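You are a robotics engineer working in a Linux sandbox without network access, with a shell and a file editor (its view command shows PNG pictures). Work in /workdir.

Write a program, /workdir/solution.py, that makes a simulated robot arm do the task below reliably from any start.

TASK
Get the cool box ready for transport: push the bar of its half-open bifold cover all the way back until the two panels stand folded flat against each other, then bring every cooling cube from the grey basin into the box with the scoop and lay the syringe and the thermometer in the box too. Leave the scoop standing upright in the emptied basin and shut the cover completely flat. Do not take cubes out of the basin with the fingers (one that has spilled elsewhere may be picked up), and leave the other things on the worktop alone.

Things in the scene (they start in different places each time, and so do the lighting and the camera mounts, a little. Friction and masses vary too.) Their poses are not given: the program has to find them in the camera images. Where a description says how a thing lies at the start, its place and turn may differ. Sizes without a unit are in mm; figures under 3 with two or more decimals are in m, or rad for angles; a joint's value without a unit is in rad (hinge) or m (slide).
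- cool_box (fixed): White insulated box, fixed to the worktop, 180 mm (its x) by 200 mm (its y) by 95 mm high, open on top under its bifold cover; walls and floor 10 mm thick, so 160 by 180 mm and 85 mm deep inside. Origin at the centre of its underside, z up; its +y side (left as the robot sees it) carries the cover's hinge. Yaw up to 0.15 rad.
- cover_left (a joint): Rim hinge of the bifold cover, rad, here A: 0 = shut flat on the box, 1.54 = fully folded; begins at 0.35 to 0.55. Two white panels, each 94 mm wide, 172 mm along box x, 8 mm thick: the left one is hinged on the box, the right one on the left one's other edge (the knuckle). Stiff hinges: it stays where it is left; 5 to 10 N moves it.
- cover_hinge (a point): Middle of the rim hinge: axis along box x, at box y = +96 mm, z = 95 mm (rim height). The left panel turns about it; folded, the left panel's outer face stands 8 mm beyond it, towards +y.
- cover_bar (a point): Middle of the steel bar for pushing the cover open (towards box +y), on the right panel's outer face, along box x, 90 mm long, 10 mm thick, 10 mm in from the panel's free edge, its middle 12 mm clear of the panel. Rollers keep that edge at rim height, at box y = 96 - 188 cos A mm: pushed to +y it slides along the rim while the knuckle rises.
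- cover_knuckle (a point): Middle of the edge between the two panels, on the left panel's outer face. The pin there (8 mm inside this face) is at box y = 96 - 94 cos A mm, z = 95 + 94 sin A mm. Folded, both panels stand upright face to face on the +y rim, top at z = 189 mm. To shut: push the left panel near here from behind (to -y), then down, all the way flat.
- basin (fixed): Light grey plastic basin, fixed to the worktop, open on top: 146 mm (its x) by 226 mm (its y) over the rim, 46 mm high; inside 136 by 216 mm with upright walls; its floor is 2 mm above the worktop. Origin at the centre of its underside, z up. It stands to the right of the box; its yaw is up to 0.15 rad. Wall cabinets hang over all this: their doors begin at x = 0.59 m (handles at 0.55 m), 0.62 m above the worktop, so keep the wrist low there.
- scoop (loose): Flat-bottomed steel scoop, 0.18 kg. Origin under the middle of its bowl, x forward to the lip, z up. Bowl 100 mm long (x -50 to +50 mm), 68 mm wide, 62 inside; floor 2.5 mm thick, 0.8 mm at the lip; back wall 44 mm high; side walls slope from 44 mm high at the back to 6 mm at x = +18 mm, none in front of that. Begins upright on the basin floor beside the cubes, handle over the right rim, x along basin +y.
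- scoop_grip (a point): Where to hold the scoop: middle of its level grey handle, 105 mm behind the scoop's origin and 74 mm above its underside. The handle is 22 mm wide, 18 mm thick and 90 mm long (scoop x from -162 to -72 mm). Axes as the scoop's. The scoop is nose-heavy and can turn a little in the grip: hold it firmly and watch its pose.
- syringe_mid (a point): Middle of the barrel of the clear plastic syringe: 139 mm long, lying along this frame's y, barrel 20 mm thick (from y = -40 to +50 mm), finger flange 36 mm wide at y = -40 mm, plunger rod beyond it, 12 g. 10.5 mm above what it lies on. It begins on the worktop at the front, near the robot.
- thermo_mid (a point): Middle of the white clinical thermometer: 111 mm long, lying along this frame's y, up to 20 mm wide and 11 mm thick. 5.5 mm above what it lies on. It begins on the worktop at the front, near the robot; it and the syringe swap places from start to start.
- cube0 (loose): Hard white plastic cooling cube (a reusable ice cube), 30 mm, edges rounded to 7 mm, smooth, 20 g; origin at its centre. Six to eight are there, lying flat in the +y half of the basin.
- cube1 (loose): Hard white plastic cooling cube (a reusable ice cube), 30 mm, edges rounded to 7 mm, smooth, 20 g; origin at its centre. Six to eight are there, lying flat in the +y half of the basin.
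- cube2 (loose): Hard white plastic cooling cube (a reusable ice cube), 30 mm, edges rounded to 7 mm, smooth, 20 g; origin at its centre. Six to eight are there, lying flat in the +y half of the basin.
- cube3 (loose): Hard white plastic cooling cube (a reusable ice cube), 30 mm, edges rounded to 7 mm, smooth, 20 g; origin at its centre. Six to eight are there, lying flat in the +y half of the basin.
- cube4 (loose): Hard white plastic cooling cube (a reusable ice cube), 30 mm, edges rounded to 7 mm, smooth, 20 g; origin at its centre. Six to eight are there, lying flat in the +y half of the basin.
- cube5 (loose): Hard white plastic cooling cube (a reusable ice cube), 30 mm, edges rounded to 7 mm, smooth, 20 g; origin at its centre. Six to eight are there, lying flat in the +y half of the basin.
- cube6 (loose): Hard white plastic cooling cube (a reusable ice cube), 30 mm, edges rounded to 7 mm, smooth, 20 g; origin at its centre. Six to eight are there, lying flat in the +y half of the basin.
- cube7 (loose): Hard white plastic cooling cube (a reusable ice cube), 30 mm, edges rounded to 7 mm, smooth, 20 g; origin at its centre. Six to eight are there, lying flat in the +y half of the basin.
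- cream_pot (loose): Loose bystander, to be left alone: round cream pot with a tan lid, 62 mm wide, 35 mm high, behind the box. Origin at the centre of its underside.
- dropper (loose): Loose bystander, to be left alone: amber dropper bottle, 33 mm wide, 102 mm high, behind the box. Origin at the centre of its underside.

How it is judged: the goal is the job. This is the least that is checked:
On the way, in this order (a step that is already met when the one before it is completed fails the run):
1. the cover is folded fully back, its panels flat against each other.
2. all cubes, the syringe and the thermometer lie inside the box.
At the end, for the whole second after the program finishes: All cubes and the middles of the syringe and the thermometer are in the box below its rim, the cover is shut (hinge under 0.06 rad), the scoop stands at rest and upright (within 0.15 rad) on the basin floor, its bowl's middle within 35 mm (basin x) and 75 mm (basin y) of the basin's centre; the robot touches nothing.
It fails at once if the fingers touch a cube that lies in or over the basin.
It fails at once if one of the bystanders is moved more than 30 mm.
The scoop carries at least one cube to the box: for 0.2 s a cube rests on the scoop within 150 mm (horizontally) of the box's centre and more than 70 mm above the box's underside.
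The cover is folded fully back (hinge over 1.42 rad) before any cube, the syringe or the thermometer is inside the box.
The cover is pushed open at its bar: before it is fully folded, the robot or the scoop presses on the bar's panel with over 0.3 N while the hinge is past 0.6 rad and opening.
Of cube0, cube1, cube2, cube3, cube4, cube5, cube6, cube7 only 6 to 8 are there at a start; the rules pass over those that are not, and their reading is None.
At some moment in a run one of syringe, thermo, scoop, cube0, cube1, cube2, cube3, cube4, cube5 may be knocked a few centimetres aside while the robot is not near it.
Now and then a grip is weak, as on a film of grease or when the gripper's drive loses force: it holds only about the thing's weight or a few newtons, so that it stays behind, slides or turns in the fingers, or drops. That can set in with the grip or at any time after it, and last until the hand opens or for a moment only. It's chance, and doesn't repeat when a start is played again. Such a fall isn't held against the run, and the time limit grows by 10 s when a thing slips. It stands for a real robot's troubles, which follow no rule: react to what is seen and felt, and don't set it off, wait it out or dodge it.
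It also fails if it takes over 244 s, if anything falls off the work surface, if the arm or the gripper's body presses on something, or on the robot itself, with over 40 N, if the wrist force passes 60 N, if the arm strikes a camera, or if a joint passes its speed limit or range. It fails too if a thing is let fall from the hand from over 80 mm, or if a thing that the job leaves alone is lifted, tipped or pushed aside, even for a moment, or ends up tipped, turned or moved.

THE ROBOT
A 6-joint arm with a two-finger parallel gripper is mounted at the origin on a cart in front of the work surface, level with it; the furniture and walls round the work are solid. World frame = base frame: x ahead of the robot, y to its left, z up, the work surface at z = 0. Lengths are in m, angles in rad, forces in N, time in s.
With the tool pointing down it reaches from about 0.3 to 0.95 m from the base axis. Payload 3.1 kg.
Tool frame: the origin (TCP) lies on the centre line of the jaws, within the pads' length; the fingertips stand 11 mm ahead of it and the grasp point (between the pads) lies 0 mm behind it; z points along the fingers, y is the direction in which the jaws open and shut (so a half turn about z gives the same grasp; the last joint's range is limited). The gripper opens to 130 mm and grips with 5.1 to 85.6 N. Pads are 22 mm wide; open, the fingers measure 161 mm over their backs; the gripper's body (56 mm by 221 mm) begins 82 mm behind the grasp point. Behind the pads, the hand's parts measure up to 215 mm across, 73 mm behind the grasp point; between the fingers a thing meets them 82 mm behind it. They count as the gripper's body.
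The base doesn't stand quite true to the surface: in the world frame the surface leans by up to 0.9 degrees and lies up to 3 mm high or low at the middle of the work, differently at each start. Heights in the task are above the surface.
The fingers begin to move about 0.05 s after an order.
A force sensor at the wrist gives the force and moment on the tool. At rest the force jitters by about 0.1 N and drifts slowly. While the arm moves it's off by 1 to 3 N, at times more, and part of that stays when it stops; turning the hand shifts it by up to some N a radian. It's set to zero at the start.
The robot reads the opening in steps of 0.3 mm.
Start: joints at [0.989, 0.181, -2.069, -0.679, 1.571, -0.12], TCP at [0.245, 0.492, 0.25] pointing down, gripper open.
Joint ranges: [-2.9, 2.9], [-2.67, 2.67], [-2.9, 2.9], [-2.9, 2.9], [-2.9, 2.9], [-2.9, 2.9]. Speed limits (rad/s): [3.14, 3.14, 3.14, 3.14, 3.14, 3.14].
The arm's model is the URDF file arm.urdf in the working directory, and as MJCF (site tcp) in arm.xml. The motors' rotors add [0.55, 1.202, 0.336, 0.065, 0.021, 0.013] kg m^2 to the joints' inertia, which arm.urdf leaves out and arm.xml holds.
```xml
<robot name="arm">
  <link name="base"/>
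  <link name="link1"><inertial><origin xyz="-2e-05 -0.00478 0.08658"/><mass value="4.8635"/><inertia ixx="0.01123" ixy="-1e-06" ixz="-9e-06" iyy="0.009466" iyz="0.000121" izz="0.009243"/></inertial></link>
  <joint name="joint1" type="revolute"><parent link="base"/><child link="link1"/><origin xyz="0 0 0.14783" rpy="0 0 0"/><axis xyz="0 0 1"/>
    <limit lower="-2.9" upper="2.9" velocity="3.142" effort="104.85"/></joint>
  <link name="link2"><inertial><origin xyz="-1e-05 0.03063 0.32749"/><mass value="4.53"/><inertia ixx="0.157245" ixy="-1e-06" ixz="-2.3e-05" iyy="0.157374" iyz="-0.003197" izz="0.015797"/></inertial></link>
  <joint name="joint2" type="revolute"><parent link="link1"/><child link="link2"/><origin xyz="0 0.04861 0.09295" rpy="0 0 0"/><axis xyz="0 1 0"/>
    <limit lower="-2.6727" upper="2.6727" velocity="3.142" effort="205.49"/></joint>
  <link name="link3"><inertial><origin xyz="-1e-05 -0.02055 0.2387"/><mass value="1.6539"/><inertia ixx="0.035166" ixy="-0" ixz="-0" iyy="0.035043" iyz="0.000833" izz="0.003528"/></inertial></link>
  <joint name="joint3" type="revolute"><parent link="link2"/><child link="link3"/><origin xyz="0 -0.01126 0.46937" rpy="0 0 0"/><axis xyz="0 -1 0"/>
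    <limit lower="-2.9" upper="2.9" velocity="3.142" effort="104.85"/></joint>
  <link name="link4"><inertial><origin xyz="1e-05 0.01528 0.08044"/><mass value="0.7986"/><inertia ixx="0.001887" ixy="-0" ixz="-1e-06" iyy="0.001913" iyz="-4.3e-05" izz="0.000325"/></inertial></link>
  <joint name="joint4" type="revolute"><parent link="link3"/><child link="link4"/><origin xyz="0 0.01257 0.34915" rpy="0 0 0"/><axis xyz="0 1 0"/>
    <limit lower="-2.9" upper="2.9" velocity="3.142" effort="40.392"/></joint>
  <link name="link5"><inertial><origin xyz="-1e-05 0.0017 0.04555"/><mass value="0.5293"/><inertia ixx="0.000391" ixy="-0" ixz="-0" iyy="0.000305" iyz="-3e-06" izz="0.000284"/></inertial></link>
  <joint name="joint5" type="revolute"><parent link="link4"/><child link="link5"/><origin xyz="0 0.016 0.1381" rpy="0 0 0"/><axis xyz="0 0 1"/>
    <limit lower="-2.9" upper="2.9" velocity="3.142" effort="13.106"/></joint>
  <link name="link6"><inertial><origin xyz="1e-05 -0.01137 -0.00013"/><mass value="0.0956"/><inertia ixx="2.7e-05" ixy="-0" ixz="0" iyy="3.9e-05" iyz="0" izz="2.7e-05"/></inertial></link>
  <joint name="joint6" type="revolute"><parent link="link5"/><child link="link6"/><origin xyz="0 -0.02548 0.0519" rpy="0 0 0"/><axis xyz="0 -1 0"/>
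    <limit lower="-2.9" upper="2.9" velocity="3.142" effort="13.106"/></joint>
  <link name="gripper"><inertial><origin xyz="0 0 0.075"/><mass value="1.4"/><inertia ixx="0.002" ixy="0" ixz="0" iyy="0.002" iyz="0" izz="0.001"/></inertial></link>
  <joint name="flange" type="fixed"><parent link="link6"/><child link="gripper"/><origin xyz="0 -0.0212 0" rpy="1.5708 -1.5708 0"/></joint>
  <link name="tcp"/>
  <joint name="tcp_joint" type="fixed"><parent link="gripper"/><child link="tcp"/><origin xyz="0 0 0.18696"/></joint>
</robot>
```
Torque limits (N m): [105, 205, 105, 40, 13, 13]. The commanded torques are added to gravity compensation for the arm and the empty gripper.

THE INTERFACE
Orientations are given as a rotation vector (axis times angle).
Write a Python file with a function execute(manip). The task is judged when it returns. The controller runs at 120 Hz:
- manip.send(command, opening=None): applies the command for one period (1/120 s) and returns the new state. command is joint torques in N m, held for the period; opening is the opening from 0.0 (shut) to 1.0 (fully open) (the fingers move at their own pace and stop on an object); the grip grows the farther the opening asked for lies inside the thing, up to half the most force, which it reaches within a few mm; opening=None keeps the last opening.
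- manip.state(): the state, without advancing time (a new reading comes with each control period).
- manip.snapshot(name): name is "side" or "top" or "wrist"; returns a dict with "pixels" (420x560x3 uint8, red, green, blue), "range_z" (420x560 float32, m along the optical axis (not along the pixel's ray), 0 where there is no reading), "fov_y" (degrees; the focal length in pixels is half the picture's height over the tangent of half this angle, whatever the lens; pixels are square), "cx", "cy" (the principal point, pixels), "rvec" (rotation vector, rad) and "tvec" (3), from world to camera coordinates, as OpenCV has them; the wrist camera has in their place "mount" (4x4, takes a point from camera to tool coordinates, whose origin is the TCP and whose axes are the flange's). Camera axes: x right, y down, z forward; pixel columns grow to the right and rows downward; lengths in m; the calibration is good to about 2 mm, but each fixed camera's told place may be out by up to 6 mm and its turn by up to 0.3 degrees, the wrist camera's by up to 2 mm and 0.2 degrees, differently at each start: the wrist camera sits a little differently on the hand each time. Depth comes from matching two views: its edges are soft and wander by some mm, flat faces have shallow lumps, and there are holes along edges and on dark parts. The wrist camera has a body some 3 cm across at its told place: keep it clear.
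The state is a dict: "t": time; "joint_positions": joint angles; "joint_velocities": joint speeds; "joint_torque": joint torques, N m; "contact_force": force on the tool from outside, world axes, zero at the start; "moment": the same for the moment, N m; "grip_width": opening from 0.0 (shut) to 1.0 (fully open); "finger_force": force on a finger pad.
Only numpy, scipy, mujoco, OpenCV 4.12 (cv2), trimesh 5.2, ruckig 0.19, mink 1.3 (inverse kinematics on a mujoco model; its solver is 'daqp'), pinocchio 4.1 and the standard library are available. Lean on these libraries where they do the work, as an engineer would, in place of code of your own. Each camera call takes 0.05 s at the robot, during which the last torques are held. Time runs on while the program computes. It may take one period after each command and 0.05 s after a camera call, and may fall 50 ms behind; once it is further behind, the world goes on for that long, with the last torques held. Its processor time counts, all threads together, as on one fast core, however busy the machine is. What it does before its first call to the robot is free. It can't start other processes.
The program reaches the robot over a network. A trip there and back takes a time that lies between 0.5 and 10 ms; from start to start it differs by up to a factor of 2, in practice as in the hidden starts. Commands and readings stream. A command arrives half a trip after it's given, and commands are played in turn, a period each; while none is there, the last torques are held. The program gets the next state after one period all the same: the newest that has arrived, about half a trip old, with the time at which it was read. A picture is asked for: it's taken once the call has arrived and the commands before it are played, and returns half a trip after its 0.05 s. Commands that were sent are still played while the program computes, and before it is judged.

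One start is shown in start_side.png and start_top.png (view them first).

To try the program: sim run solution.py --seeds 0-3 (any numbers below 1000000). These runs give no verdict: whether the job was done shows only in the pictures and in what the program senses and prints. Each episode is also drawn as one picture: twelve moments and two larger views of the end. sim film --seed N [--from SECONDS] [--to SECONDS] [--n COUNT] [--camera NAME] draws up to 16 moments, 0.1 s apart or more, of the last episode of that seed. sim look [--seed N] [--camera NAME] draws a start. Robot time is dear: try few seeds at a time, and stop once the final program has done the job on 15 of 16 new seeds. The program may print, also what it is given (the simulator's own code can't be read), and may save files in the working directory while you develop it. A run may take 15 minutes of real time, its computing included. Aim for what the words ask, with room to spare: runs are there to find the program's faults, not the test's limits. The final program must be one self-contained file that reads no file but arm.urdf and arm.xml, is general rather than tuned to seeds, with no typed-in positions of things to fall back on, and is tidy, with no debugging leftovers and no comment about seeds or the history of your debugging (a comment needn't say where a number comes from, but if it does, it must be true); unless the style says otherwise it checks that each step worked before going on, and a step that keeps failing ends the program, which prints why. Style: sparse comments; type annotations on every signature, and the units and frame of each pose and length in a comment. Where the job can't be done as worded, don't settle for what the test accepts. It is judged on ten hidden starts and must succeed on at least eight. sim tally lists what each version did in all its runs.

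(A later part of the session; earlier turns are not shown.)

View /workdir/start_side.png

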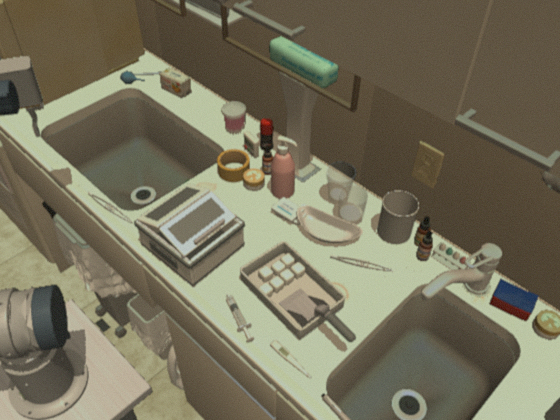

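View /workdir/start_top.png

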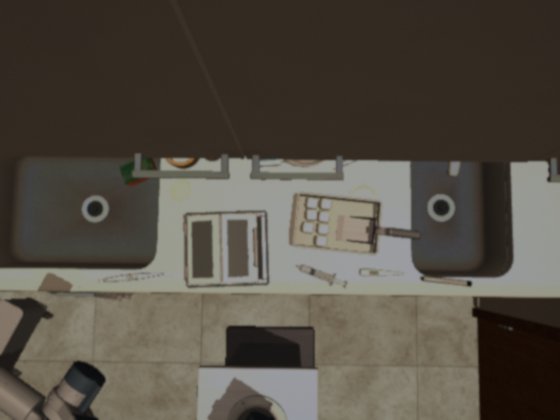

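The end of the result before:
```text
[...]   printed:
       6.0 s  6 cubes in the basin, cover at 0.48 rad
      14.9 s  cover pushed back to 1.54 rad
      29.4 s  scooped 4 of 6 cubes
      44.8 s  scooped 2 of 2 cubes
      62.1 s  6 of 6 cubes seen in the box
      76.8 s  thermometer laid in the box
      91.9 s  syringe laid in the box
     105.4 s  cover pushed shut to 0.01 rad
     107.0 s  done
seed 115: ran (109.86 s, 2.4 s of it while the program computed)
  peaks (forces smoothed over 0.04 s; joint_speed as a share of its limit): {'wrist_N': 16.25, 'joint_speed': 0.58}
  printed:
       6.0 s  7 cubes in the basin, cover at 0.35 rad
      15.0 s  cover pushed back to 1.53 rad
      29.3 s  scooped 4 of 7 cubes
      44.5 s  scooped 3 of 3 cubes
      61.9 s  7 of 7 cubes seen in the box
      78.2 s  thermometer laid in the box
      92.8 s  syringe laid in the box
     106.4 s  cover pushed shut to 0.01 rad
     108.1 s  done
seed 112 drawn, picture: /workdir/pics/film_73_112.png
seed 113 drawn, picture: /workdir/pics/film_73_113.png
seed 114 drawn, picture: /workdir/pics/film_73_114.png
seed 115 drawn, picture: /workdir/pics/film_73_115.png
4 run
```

```bash
cd /workdir; sim run solution.py --seeds 116-119
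```

```text
seed 116: ran (108.89 s, 2.37 s of it while the program computed)
  peaks (forces smoothed over 0.04 s; joint_speed as a share of its limit): {'wrist_N': 15.81, 'joint_speed': 0.62}
  printed:
       5.9 s  6 cubes in the basin, cover at 0.45 rad
      14.7 s  cover pushed back to 1.53 rad
      29.2 s  scooped 3 of 6 cubes
      44.4 s  scooped 3 of 3 cubes
      61.4 s  6 of 6 cubes seen in the box
      77.9 s  thermometer laid in the box
      91.8 s  syringe laid in the box
     105.5 s  cover pushed shut to 0.01 rad
     107.1 s  done
seed 117: ran (109.64 s, 2.37 s of it while the program computed)
  peaks (forces smoothed over 0.04 s; joint_speed as a share of its limit): {'wrist_N': 16.51, 'joint_speed': 0.62}
  printed:
       6.0 s  6 cubes in the basin, cover at 0.50 rad
      15.1 s  cover pushed back to 1.54 rad
      29.3 s  scooped 3 of 6 cubes
      44.5 s  scooped 3 of 3 cubes
      61.6 s  6 of 6 cubes seen in the box
      79.0 s  thermometer laid in the box
      92.7 s  syringe laid in the box
     106.3 s  cover pushed shut to 0.01 rad
     107.9 s  done
seed 118: ran (106.69 s, 2.22 s of it while the program computed)
  peaks (forces smoothed over 0.04 s; joint_speed as a share of its limit): {'wrist_N': 17.09, 'joint_speed': 0.62}
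  printed:
       6.0 s  6 cubes in the basin, cover at 0.45 rad
      14.6 s  cover pushed back to 1.54 rad
      28.8 s  scooped 3 of 6 cubes
      43.8 s  scooped 3 of 3 cubes
      60.5 s  6 of 6 cubes seen in the box
      76.3 s  thermometer laid in the box
      90.1 s  syringe laid in the box
     103.4 s  cover pushed shut to 0.01 rad
     104.9 s  done
seed 119: ran (123.72 s, 2.51 s of it while the program computed)
  peaks (forces smoothed over 0.04 s; joint_speed as a share of its limit): {'wrist_N': 16.07, 'joint_speed': 0.62}
  printed:
       6.0 s  7 cubes in the basin, cover at 0.51 rad
      14.8 s  cover pushed back to 1.55 rad
      28.9 s  scooped 4 of 7 cubes
      46.5 s  scooped 2 of 3 cubes
      61.0 s  scooped 1 of 1 cubes
      77.3 s  7 of 7 cubes seen in the box
      93.7 s  thermometer laid in the box
     107.6 s  syringe laid in the box
     120.6 s  cover pushed shut to 0.01 rad
     122.0 s  done
seed 116 drawn, picture: /workdir/pics/film_77_116.png
seed 117 drawn, picture: /workdir/pics/film_77_117.png
seed 118 drawn, picture: /workdir/pics/film_77_118.png
seed 119 drawn, picture: /workdir/pics/film_77_119.png
4 run
```

```bash
cd /workdir; sim run solution.py --seeds 120-123
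```

```text
seed 120: ran (104.47 s, 2.4 s of it while the program computed)
  peaks (forces smoothed over 0.04 s; joint_speed as a share of its limit): {'wrist_N': 16.04, 'joint_speed': 0.63}
  printed:
       6.2 s  6 cubes in the basin, cover at 0.47 rad
      14.8 s  cover pushed back to 1.54 rad
      28.9 s  scooped 3 of 6 cubes
      43.3 s  scooped 3 of 3 cubes
      59.3 s  6 of 6 cubes seen in the box
      75.2 s  thermometer laid in the box
      88.3 s  syringe laid in the box
     101.4 s  cover pushed shut to 0.01 rad
     102.8 s  done
seed 121: ran (126.88 s, 2.79 s of it while the program computed)
  peaks (forces smoothed over 0.04 s; joint_speed as a share of its limit): {'wrist_N': 56.92, 'joint_speed': 0.97}
  printed:
       6.0 s  8 cubes in the basin, cover at 0.46 rad
      15.1 s  cover pushed back to 1.54 rad
      29.6 s  scooped 4 of 8 cubes
      44.8 s  scooped 4 of 4 cubes
      62.0 s  8 of 8 cubes seen in the box
      78.5 s  thermometer laid in the box
      87.0 s  syringe: it dropped from the fingers
     109.4 s  syringe laid in the box
     123.4 s  cover pushed shut to 0.01 rad
     125.0 s  done
seed 122: ran (111.1 s, 2.29 s of it while the program computed)
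  peaks (forces smoothed over 0.04 s; joint_speed as a share of its limit): {'wrist_N': 17.51, 'joint_speed': 0.58}
  printed:
       6.0 s  6 cubes in the basin, cover at 0.54 rad
      15.1 s  cover pushed back to 1.55 rad
      29.6 s  scooped 4 of 6 cubes
      45.2 s  scooped 2 of 2 cubes
      63.0 s  6 of 6 cubes seen in the box
      78.8 s  thermometer laid in the box
      93.8 s  syringe laid in the box
     107.7 s  cover pushed shut to 0.01 rad
     109.4 s  done
seed 123: ran (109.33 s, 2.11 s of it while the program computed)
  peaks (forces smoothed over 0.04 s; joint_speed as a share of its limit): {'wrist_N': 16.94, 'joint_speed': 0.58}
  printed:
       6.0 s  6 cubes in the basin, cover at 0.39 rad
      14.9 s  cover pushed back to 1.54 rad
      29.2 s  scooped 3 of 6 cubes
      44.7 s  scooped 3 of 3 cubes
      62.3 s  6 of 6 cubes seen in the box
      77.1 s  thermometer laid in the box
      92.2 s  syringe laid in the box
     105.9 s  cover pushed shut to 0.01 rad
     107.6 s  done
seed 120 drawn, picture: /workdir/pics/film_81_120.png
seed 121 drawn, picture: /workdir/pics/film_81_121.png
seed 122 drawn, picture: /workdir/pics/film_81_122.png
seed 123 drawn, picture: /workdir/pics/film_81_123.png
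4 run
```

```bash
cd /workdir; sim film --seed 121 --from 84 --to 106.5 --n 16 --camera side;  sim film --seed 121 --from 84 --to 106.5 --n 16 --camera wrist
```

```text
picture: /workdir/pics/part_4_121.png
picture: /workdir/pics/part_5_121.png
```

View /workdir/pics/part_4_121.png

View /workdir/pics/part_5_121.png

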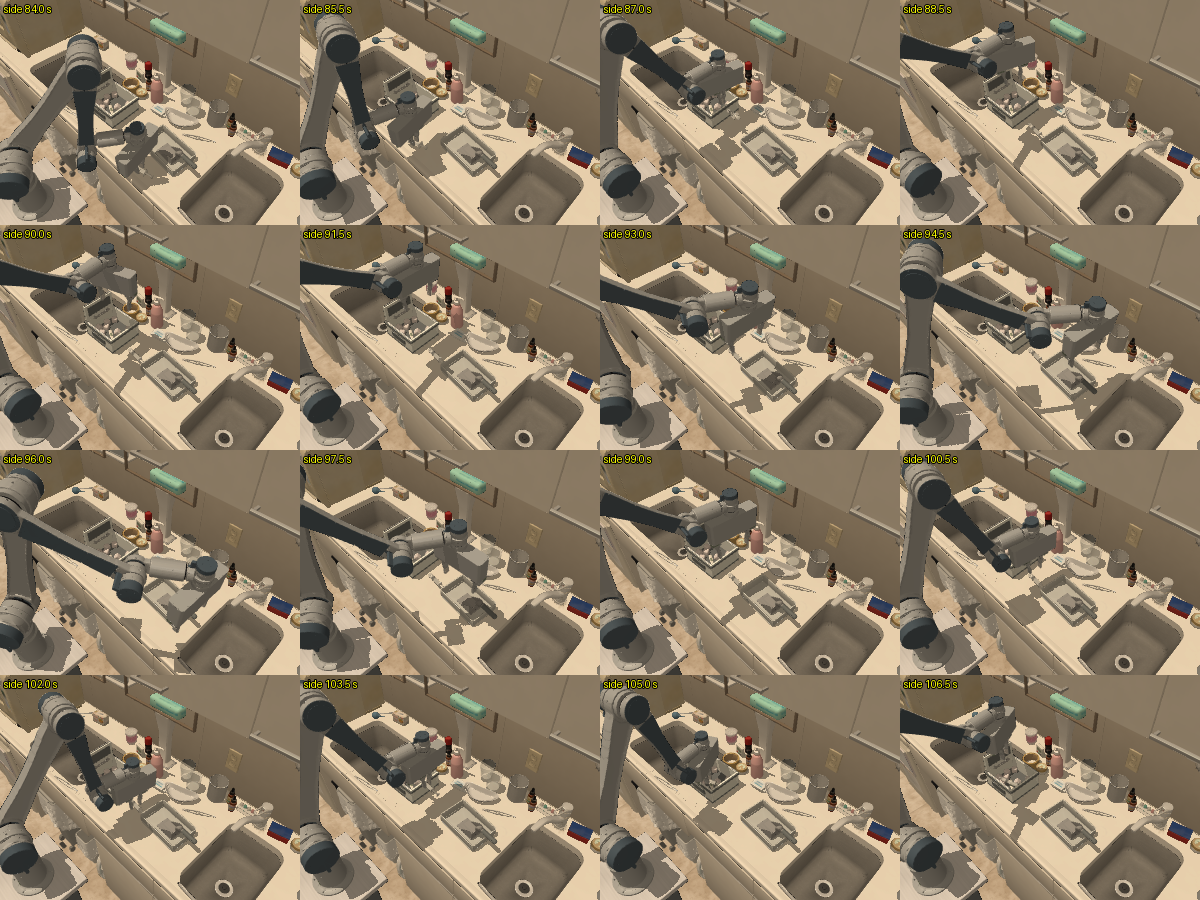

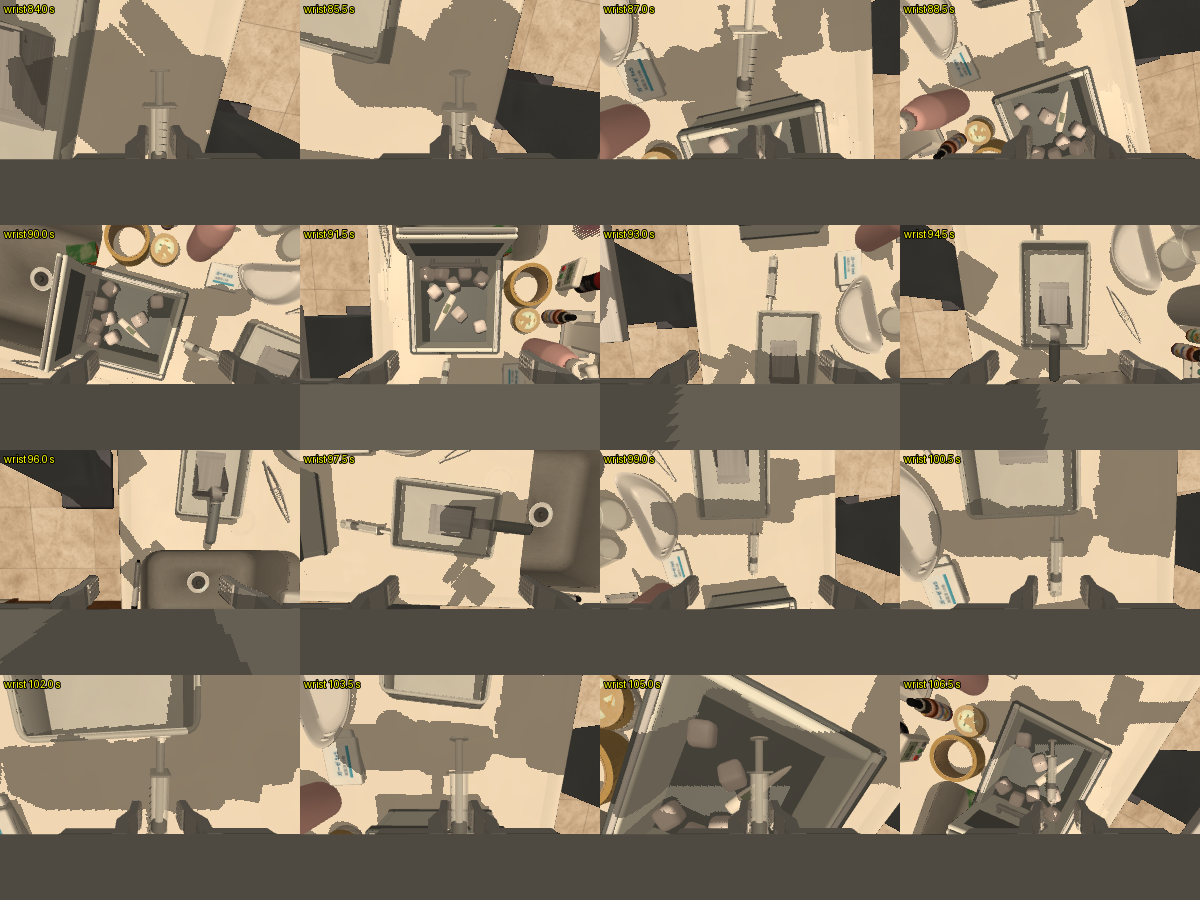

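```bash
cd /workdir; sim film --seed 121 --from 85.8 --to 87.3 --n 16 --camera wrist;  sim film --seed 121 --from 101.6 --to 106.1 --n 16 --camera wrist; sim film --seed 121 --from 101.6 --to 106.1 --n 16 --camera top
```

View /workdir/pics/part_6_121.png

View /workdir/pics/part_7_121.png

```text
picture: /workdir/pics/part_6_121.png
picture: /workdir/pics/part_7_121.png
picture: /workdir/pics/part_8_121.png
```

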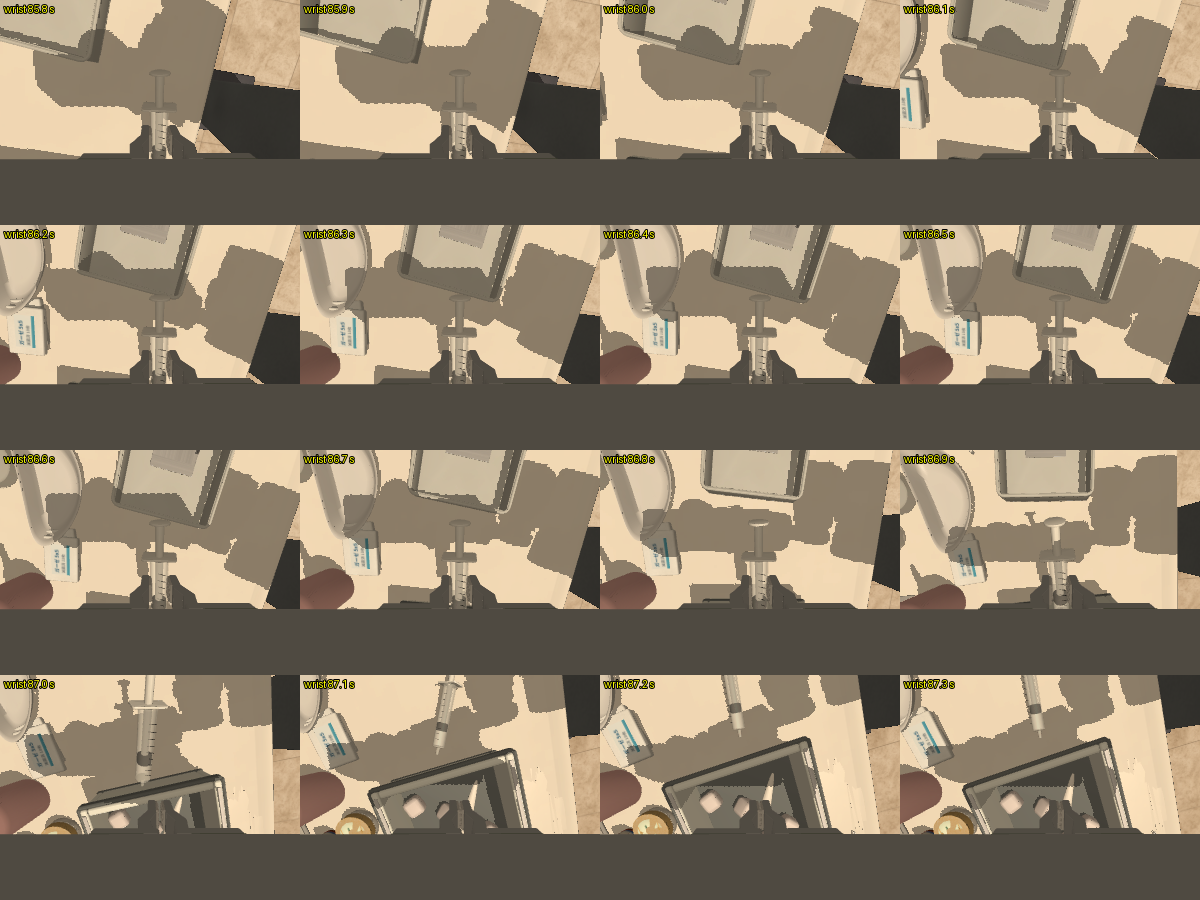

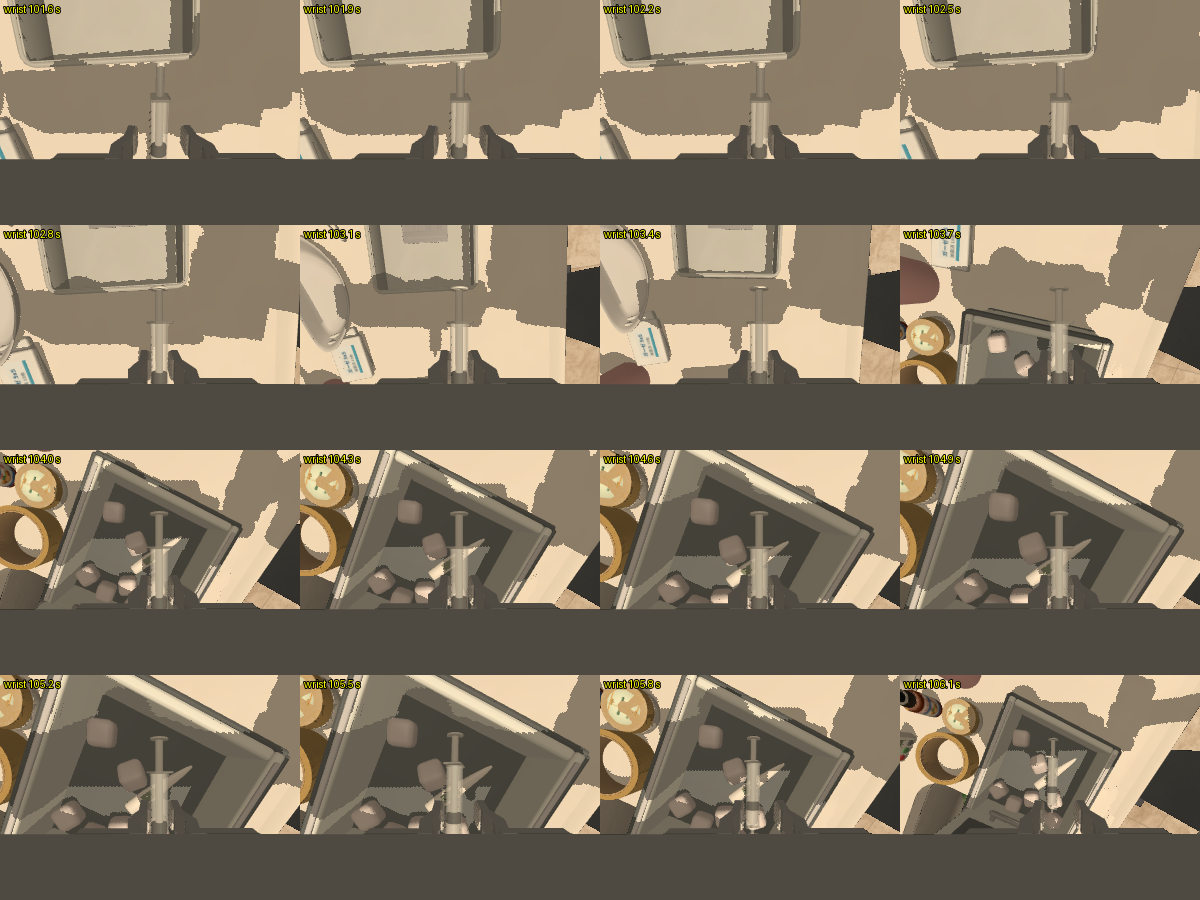

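```bash
cd /workdir; cat > dev/verify.py <<'E'
import subprocess,glob,cv2,numpy as np
shut={108:103.4,109:105,110:104.7,111:108.9,112:110.3,113:104.8,114:105.4,115:106.4,116:105.5,117:106.3,118:103.4,119:120.6,120:101.4,121:123.4,122:107.7,123:105.9}
tiles=[]
for s,t in shut.items():
    o=subprocess.run(['sim','film','--seed',str(s),'--from',str(t-13.6),'--to',str(t-13.5),'--n','1','--camera','wrist'],capture_output=True,text=True).stdout.split()[-1]
    a=cv2.imread(o);h,w=a.shape[:2]
    if s==108: print(a.shape)
    f=cv2.imread(sorted(glob.glob('pics/film_*_%d.png'%s))[-1])
    b=f[675:1000,190:440];c=f[830:1030,720:1100]
    a=a[:int(h*.7),int(w*.25):int(w*.75)]
    t=np.hstack([cv2.resize(x,(int(x.shape[1]*230/x.shape[0]),230)) for x in (a,b,c)]);t=cv2.resize(t,(800,230))
    cv2.putText(t,str(s),(5,20),0,.7,(0,0,255),2);tiles.append(t)
for k in (0,1): cv2.imwrite('pics/v%d.png'%k,np.vstack([np.hstack(tiles[i:i+2]) for i in range(8*k,8*k+8,2)]))
E
python dev/verify.py; sim tally; md5sum solution.py
```

View /workdir/pics/v0.png

View /workdir/pics/v1.png

```text
(450, 1200, 3)
versions 1-3: 5 runs
version 4, dev/logged.py: 4 runs, on seeds 2-5; peak wrist force 28 N, highest fall 43 mm, largest shift of a thing to be left alone 0 mm
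version 5, dev/logged.py: 4 runs, on seeds 6-9; peak wrist force 61 N, highest fall 54 mm, largest shift of a thing to be left alone 0 mm
version 6, dev/logged.py: 4 runs, on seeds 6,8-10; peak wrist force 17 N, highest fall 769 mm, largest shift of a thing to be left alone 0 mm
version 7, dev/logged.py: 3 runs, on seeds 11-13; peak wrist force 50 N, highest fall 172 mm, largest shift of a thing to be left alone 0 mm
version 8, dev/logged.py: 4 runs, on seeds 10,13-15; peak wrist force 18 N, highest fall 814 mm, largest shift of a thing to be left alone 0 mm
version 9, dev/logged.py: 4 runs, on seeds 16-19; peak wrist force 18 N, highest fall 51 mm, largest shift of a thing to be left alone 0 mm
version 10, dev/logged.py: 1 runs, on seeds 18; peak wrist force 17 N, highest fall 46 mm, largest shift of a thing to be left alone 0 mm
version 11, solution.py: 4 runs, on seeds 100-103; peak wrist force 19 N, highest fall 35 mm, largest shift of a thing to be left alone 0 mm
version 12, dev/logged.py: 4 runs, on seeds 35,37,102-103; peak wrist force 18 N, highest fall 36 mm, largest shift of a thing to be left alone 0 mm
version 13, solution.py: 4 runs, on seeds 104-107; peak wrist force 17 N, highest fall 35 mm, largest shift of a thing to be left alone 0 mm
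version 14, dev/survey.py: 24 runs, on seeds 20,22,25-26,30,32-33,40,102,105,200-213; peak wrist force 4 N, highest fall 0 mm, largest shift of a thing to be left alone 0 mm
version 15, solution.py as it stands: 16 runs, on seeds 108-123; peak wrist force 57 N, highest fall 76 mm, largest shift of a thing to be left alone 0 mm
56cdae824dff8a21cad2a76292ea6447  solution.py
```

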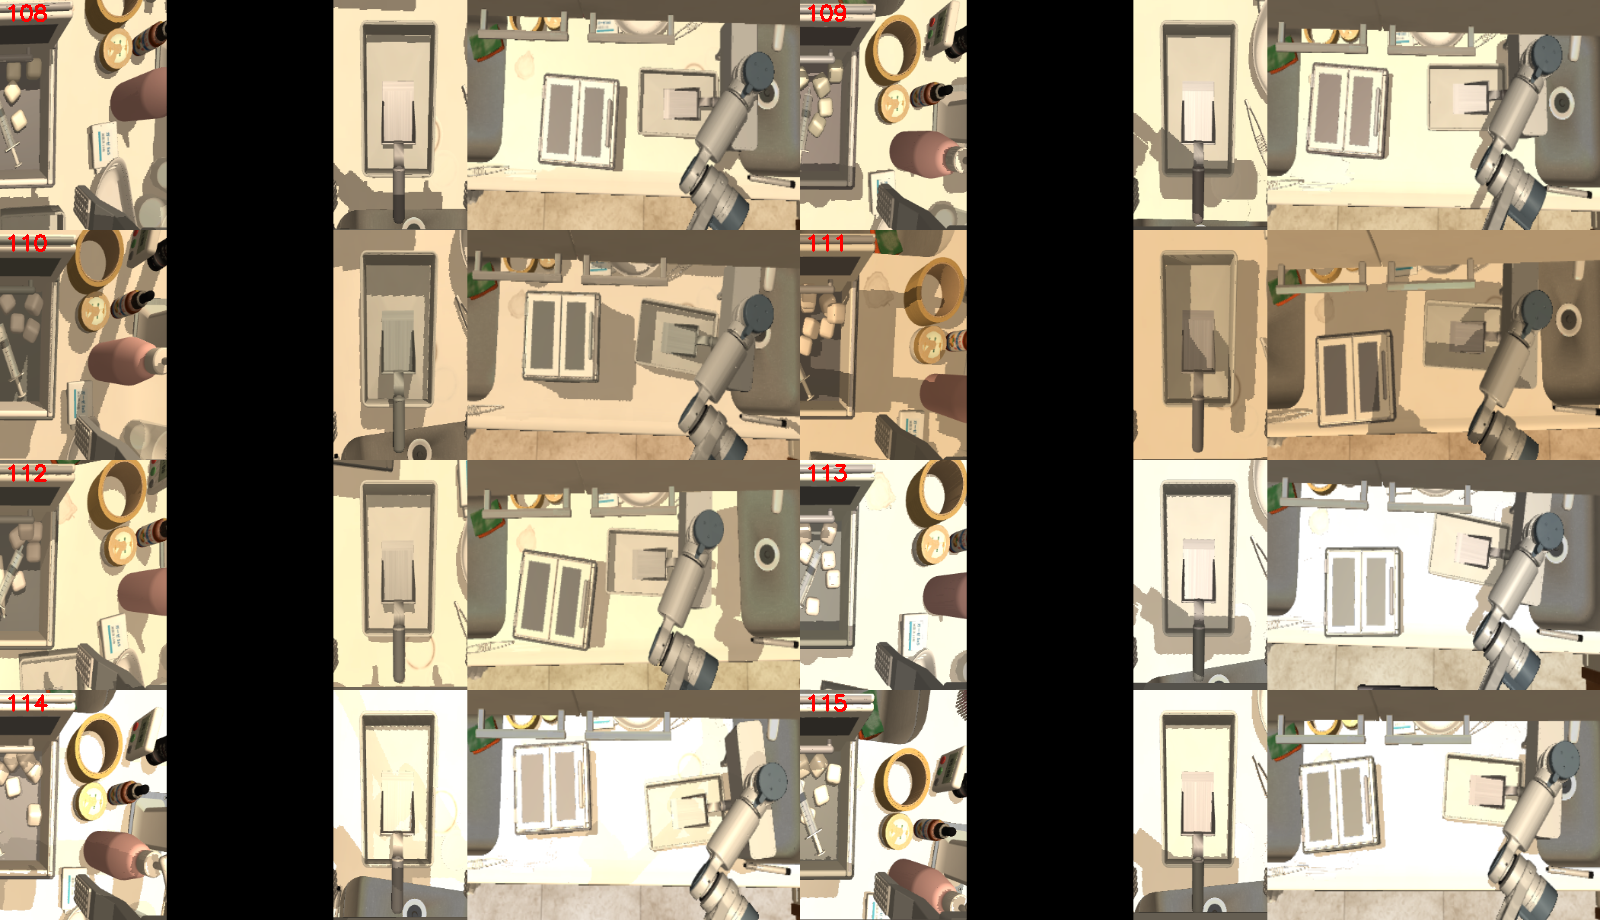

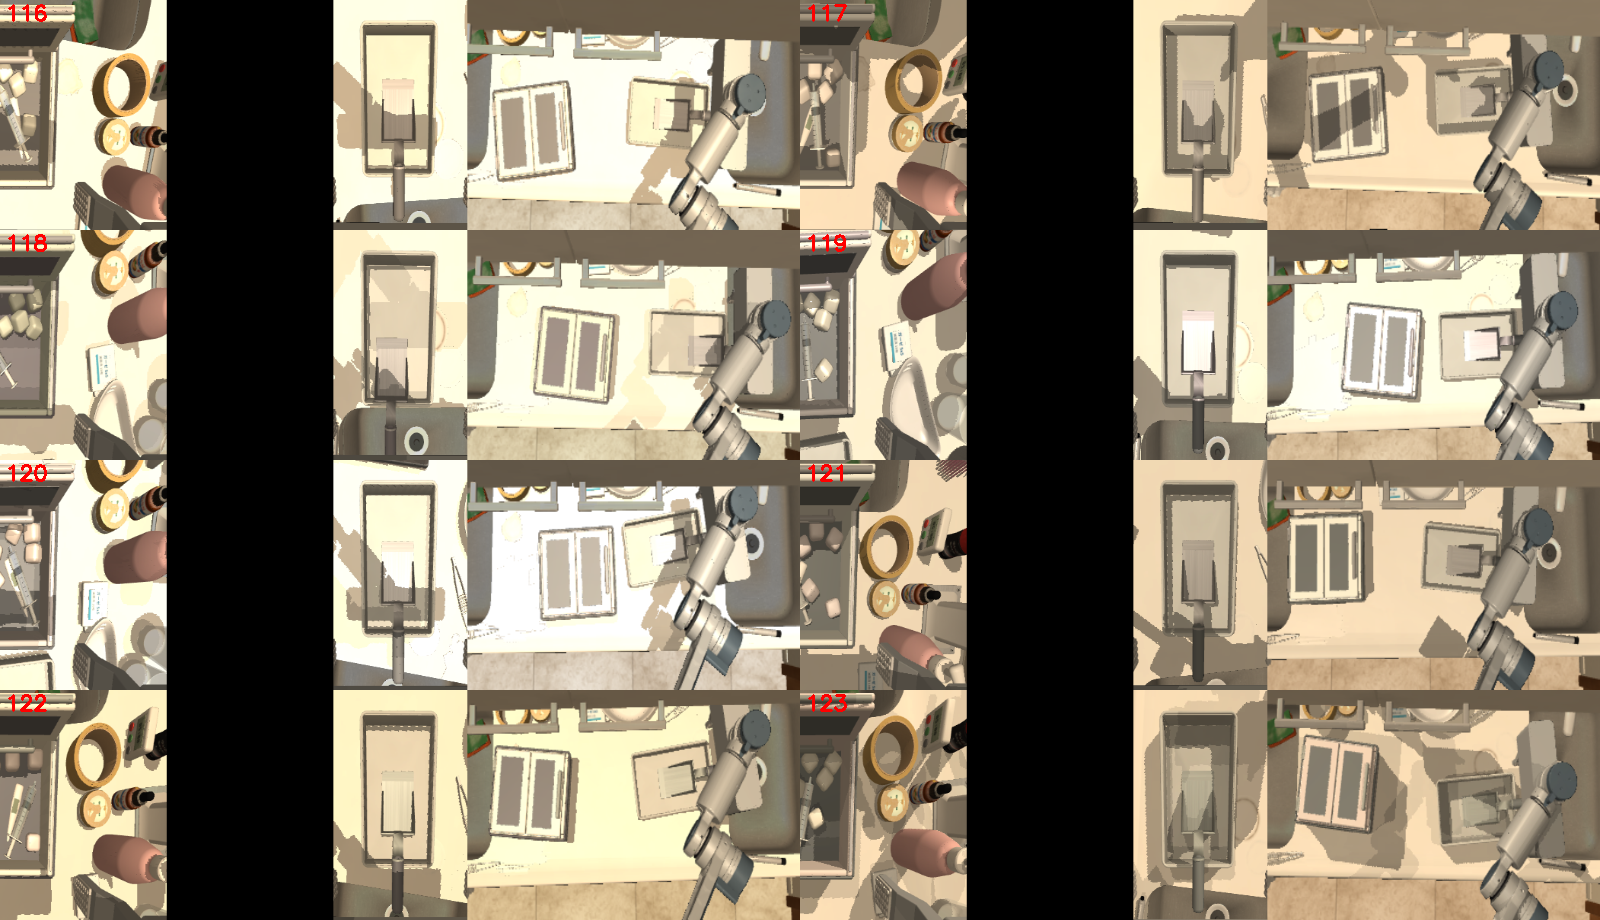

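```bash
cd /workdir; python - <<'E'
import glob,cv2,numpy as np,re
T=[]
for s in range(108,124):
    f=max(glob.glob('pics/part_*_%d.png'%s),key=lambda p:int(re.findall(r'\d+',p)[0]))
    t=cv2.resize(cv2.imread(f)[10:280,170:440],(380,380),interpolation=cv2.INTER_CUBIC);cv2.putText(t,str(s),(5,20),0,.7,(0,0,255),2);T.append(t)
cv2.imwrite('pics/v0.png',np.vstack([np.hstack(T[i:i+4]) for i in range(0,16,4)]))
E
grep -n -i "seed\|debug\|open(" solution.py; wc -l solution.py
```

View /workdir/pics/v0.png

```text
673:    for seed in thinned(points, 0.015):
674:        patch = points[tree.query_ball_point(seed, 0.030)]
1673 solution.py
```

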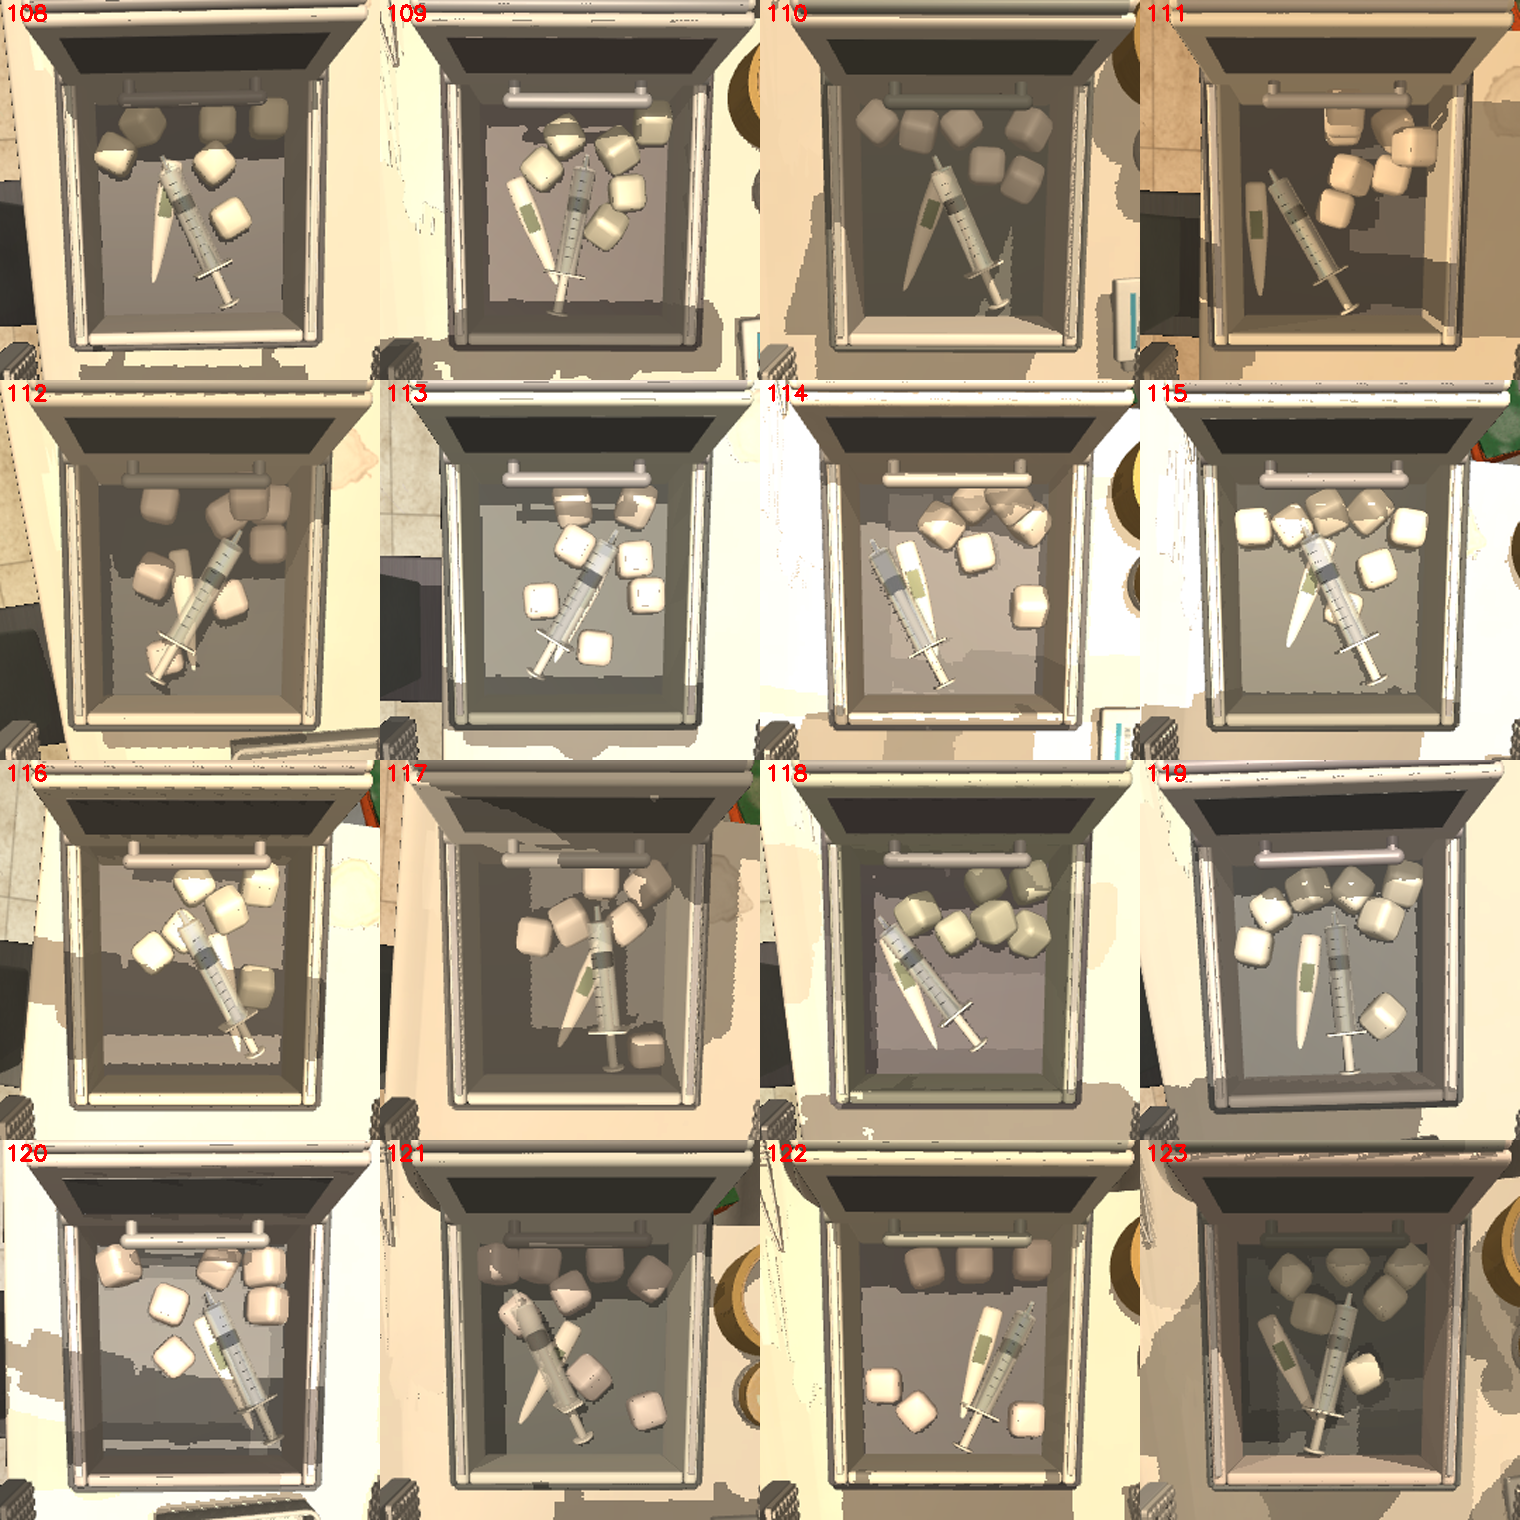

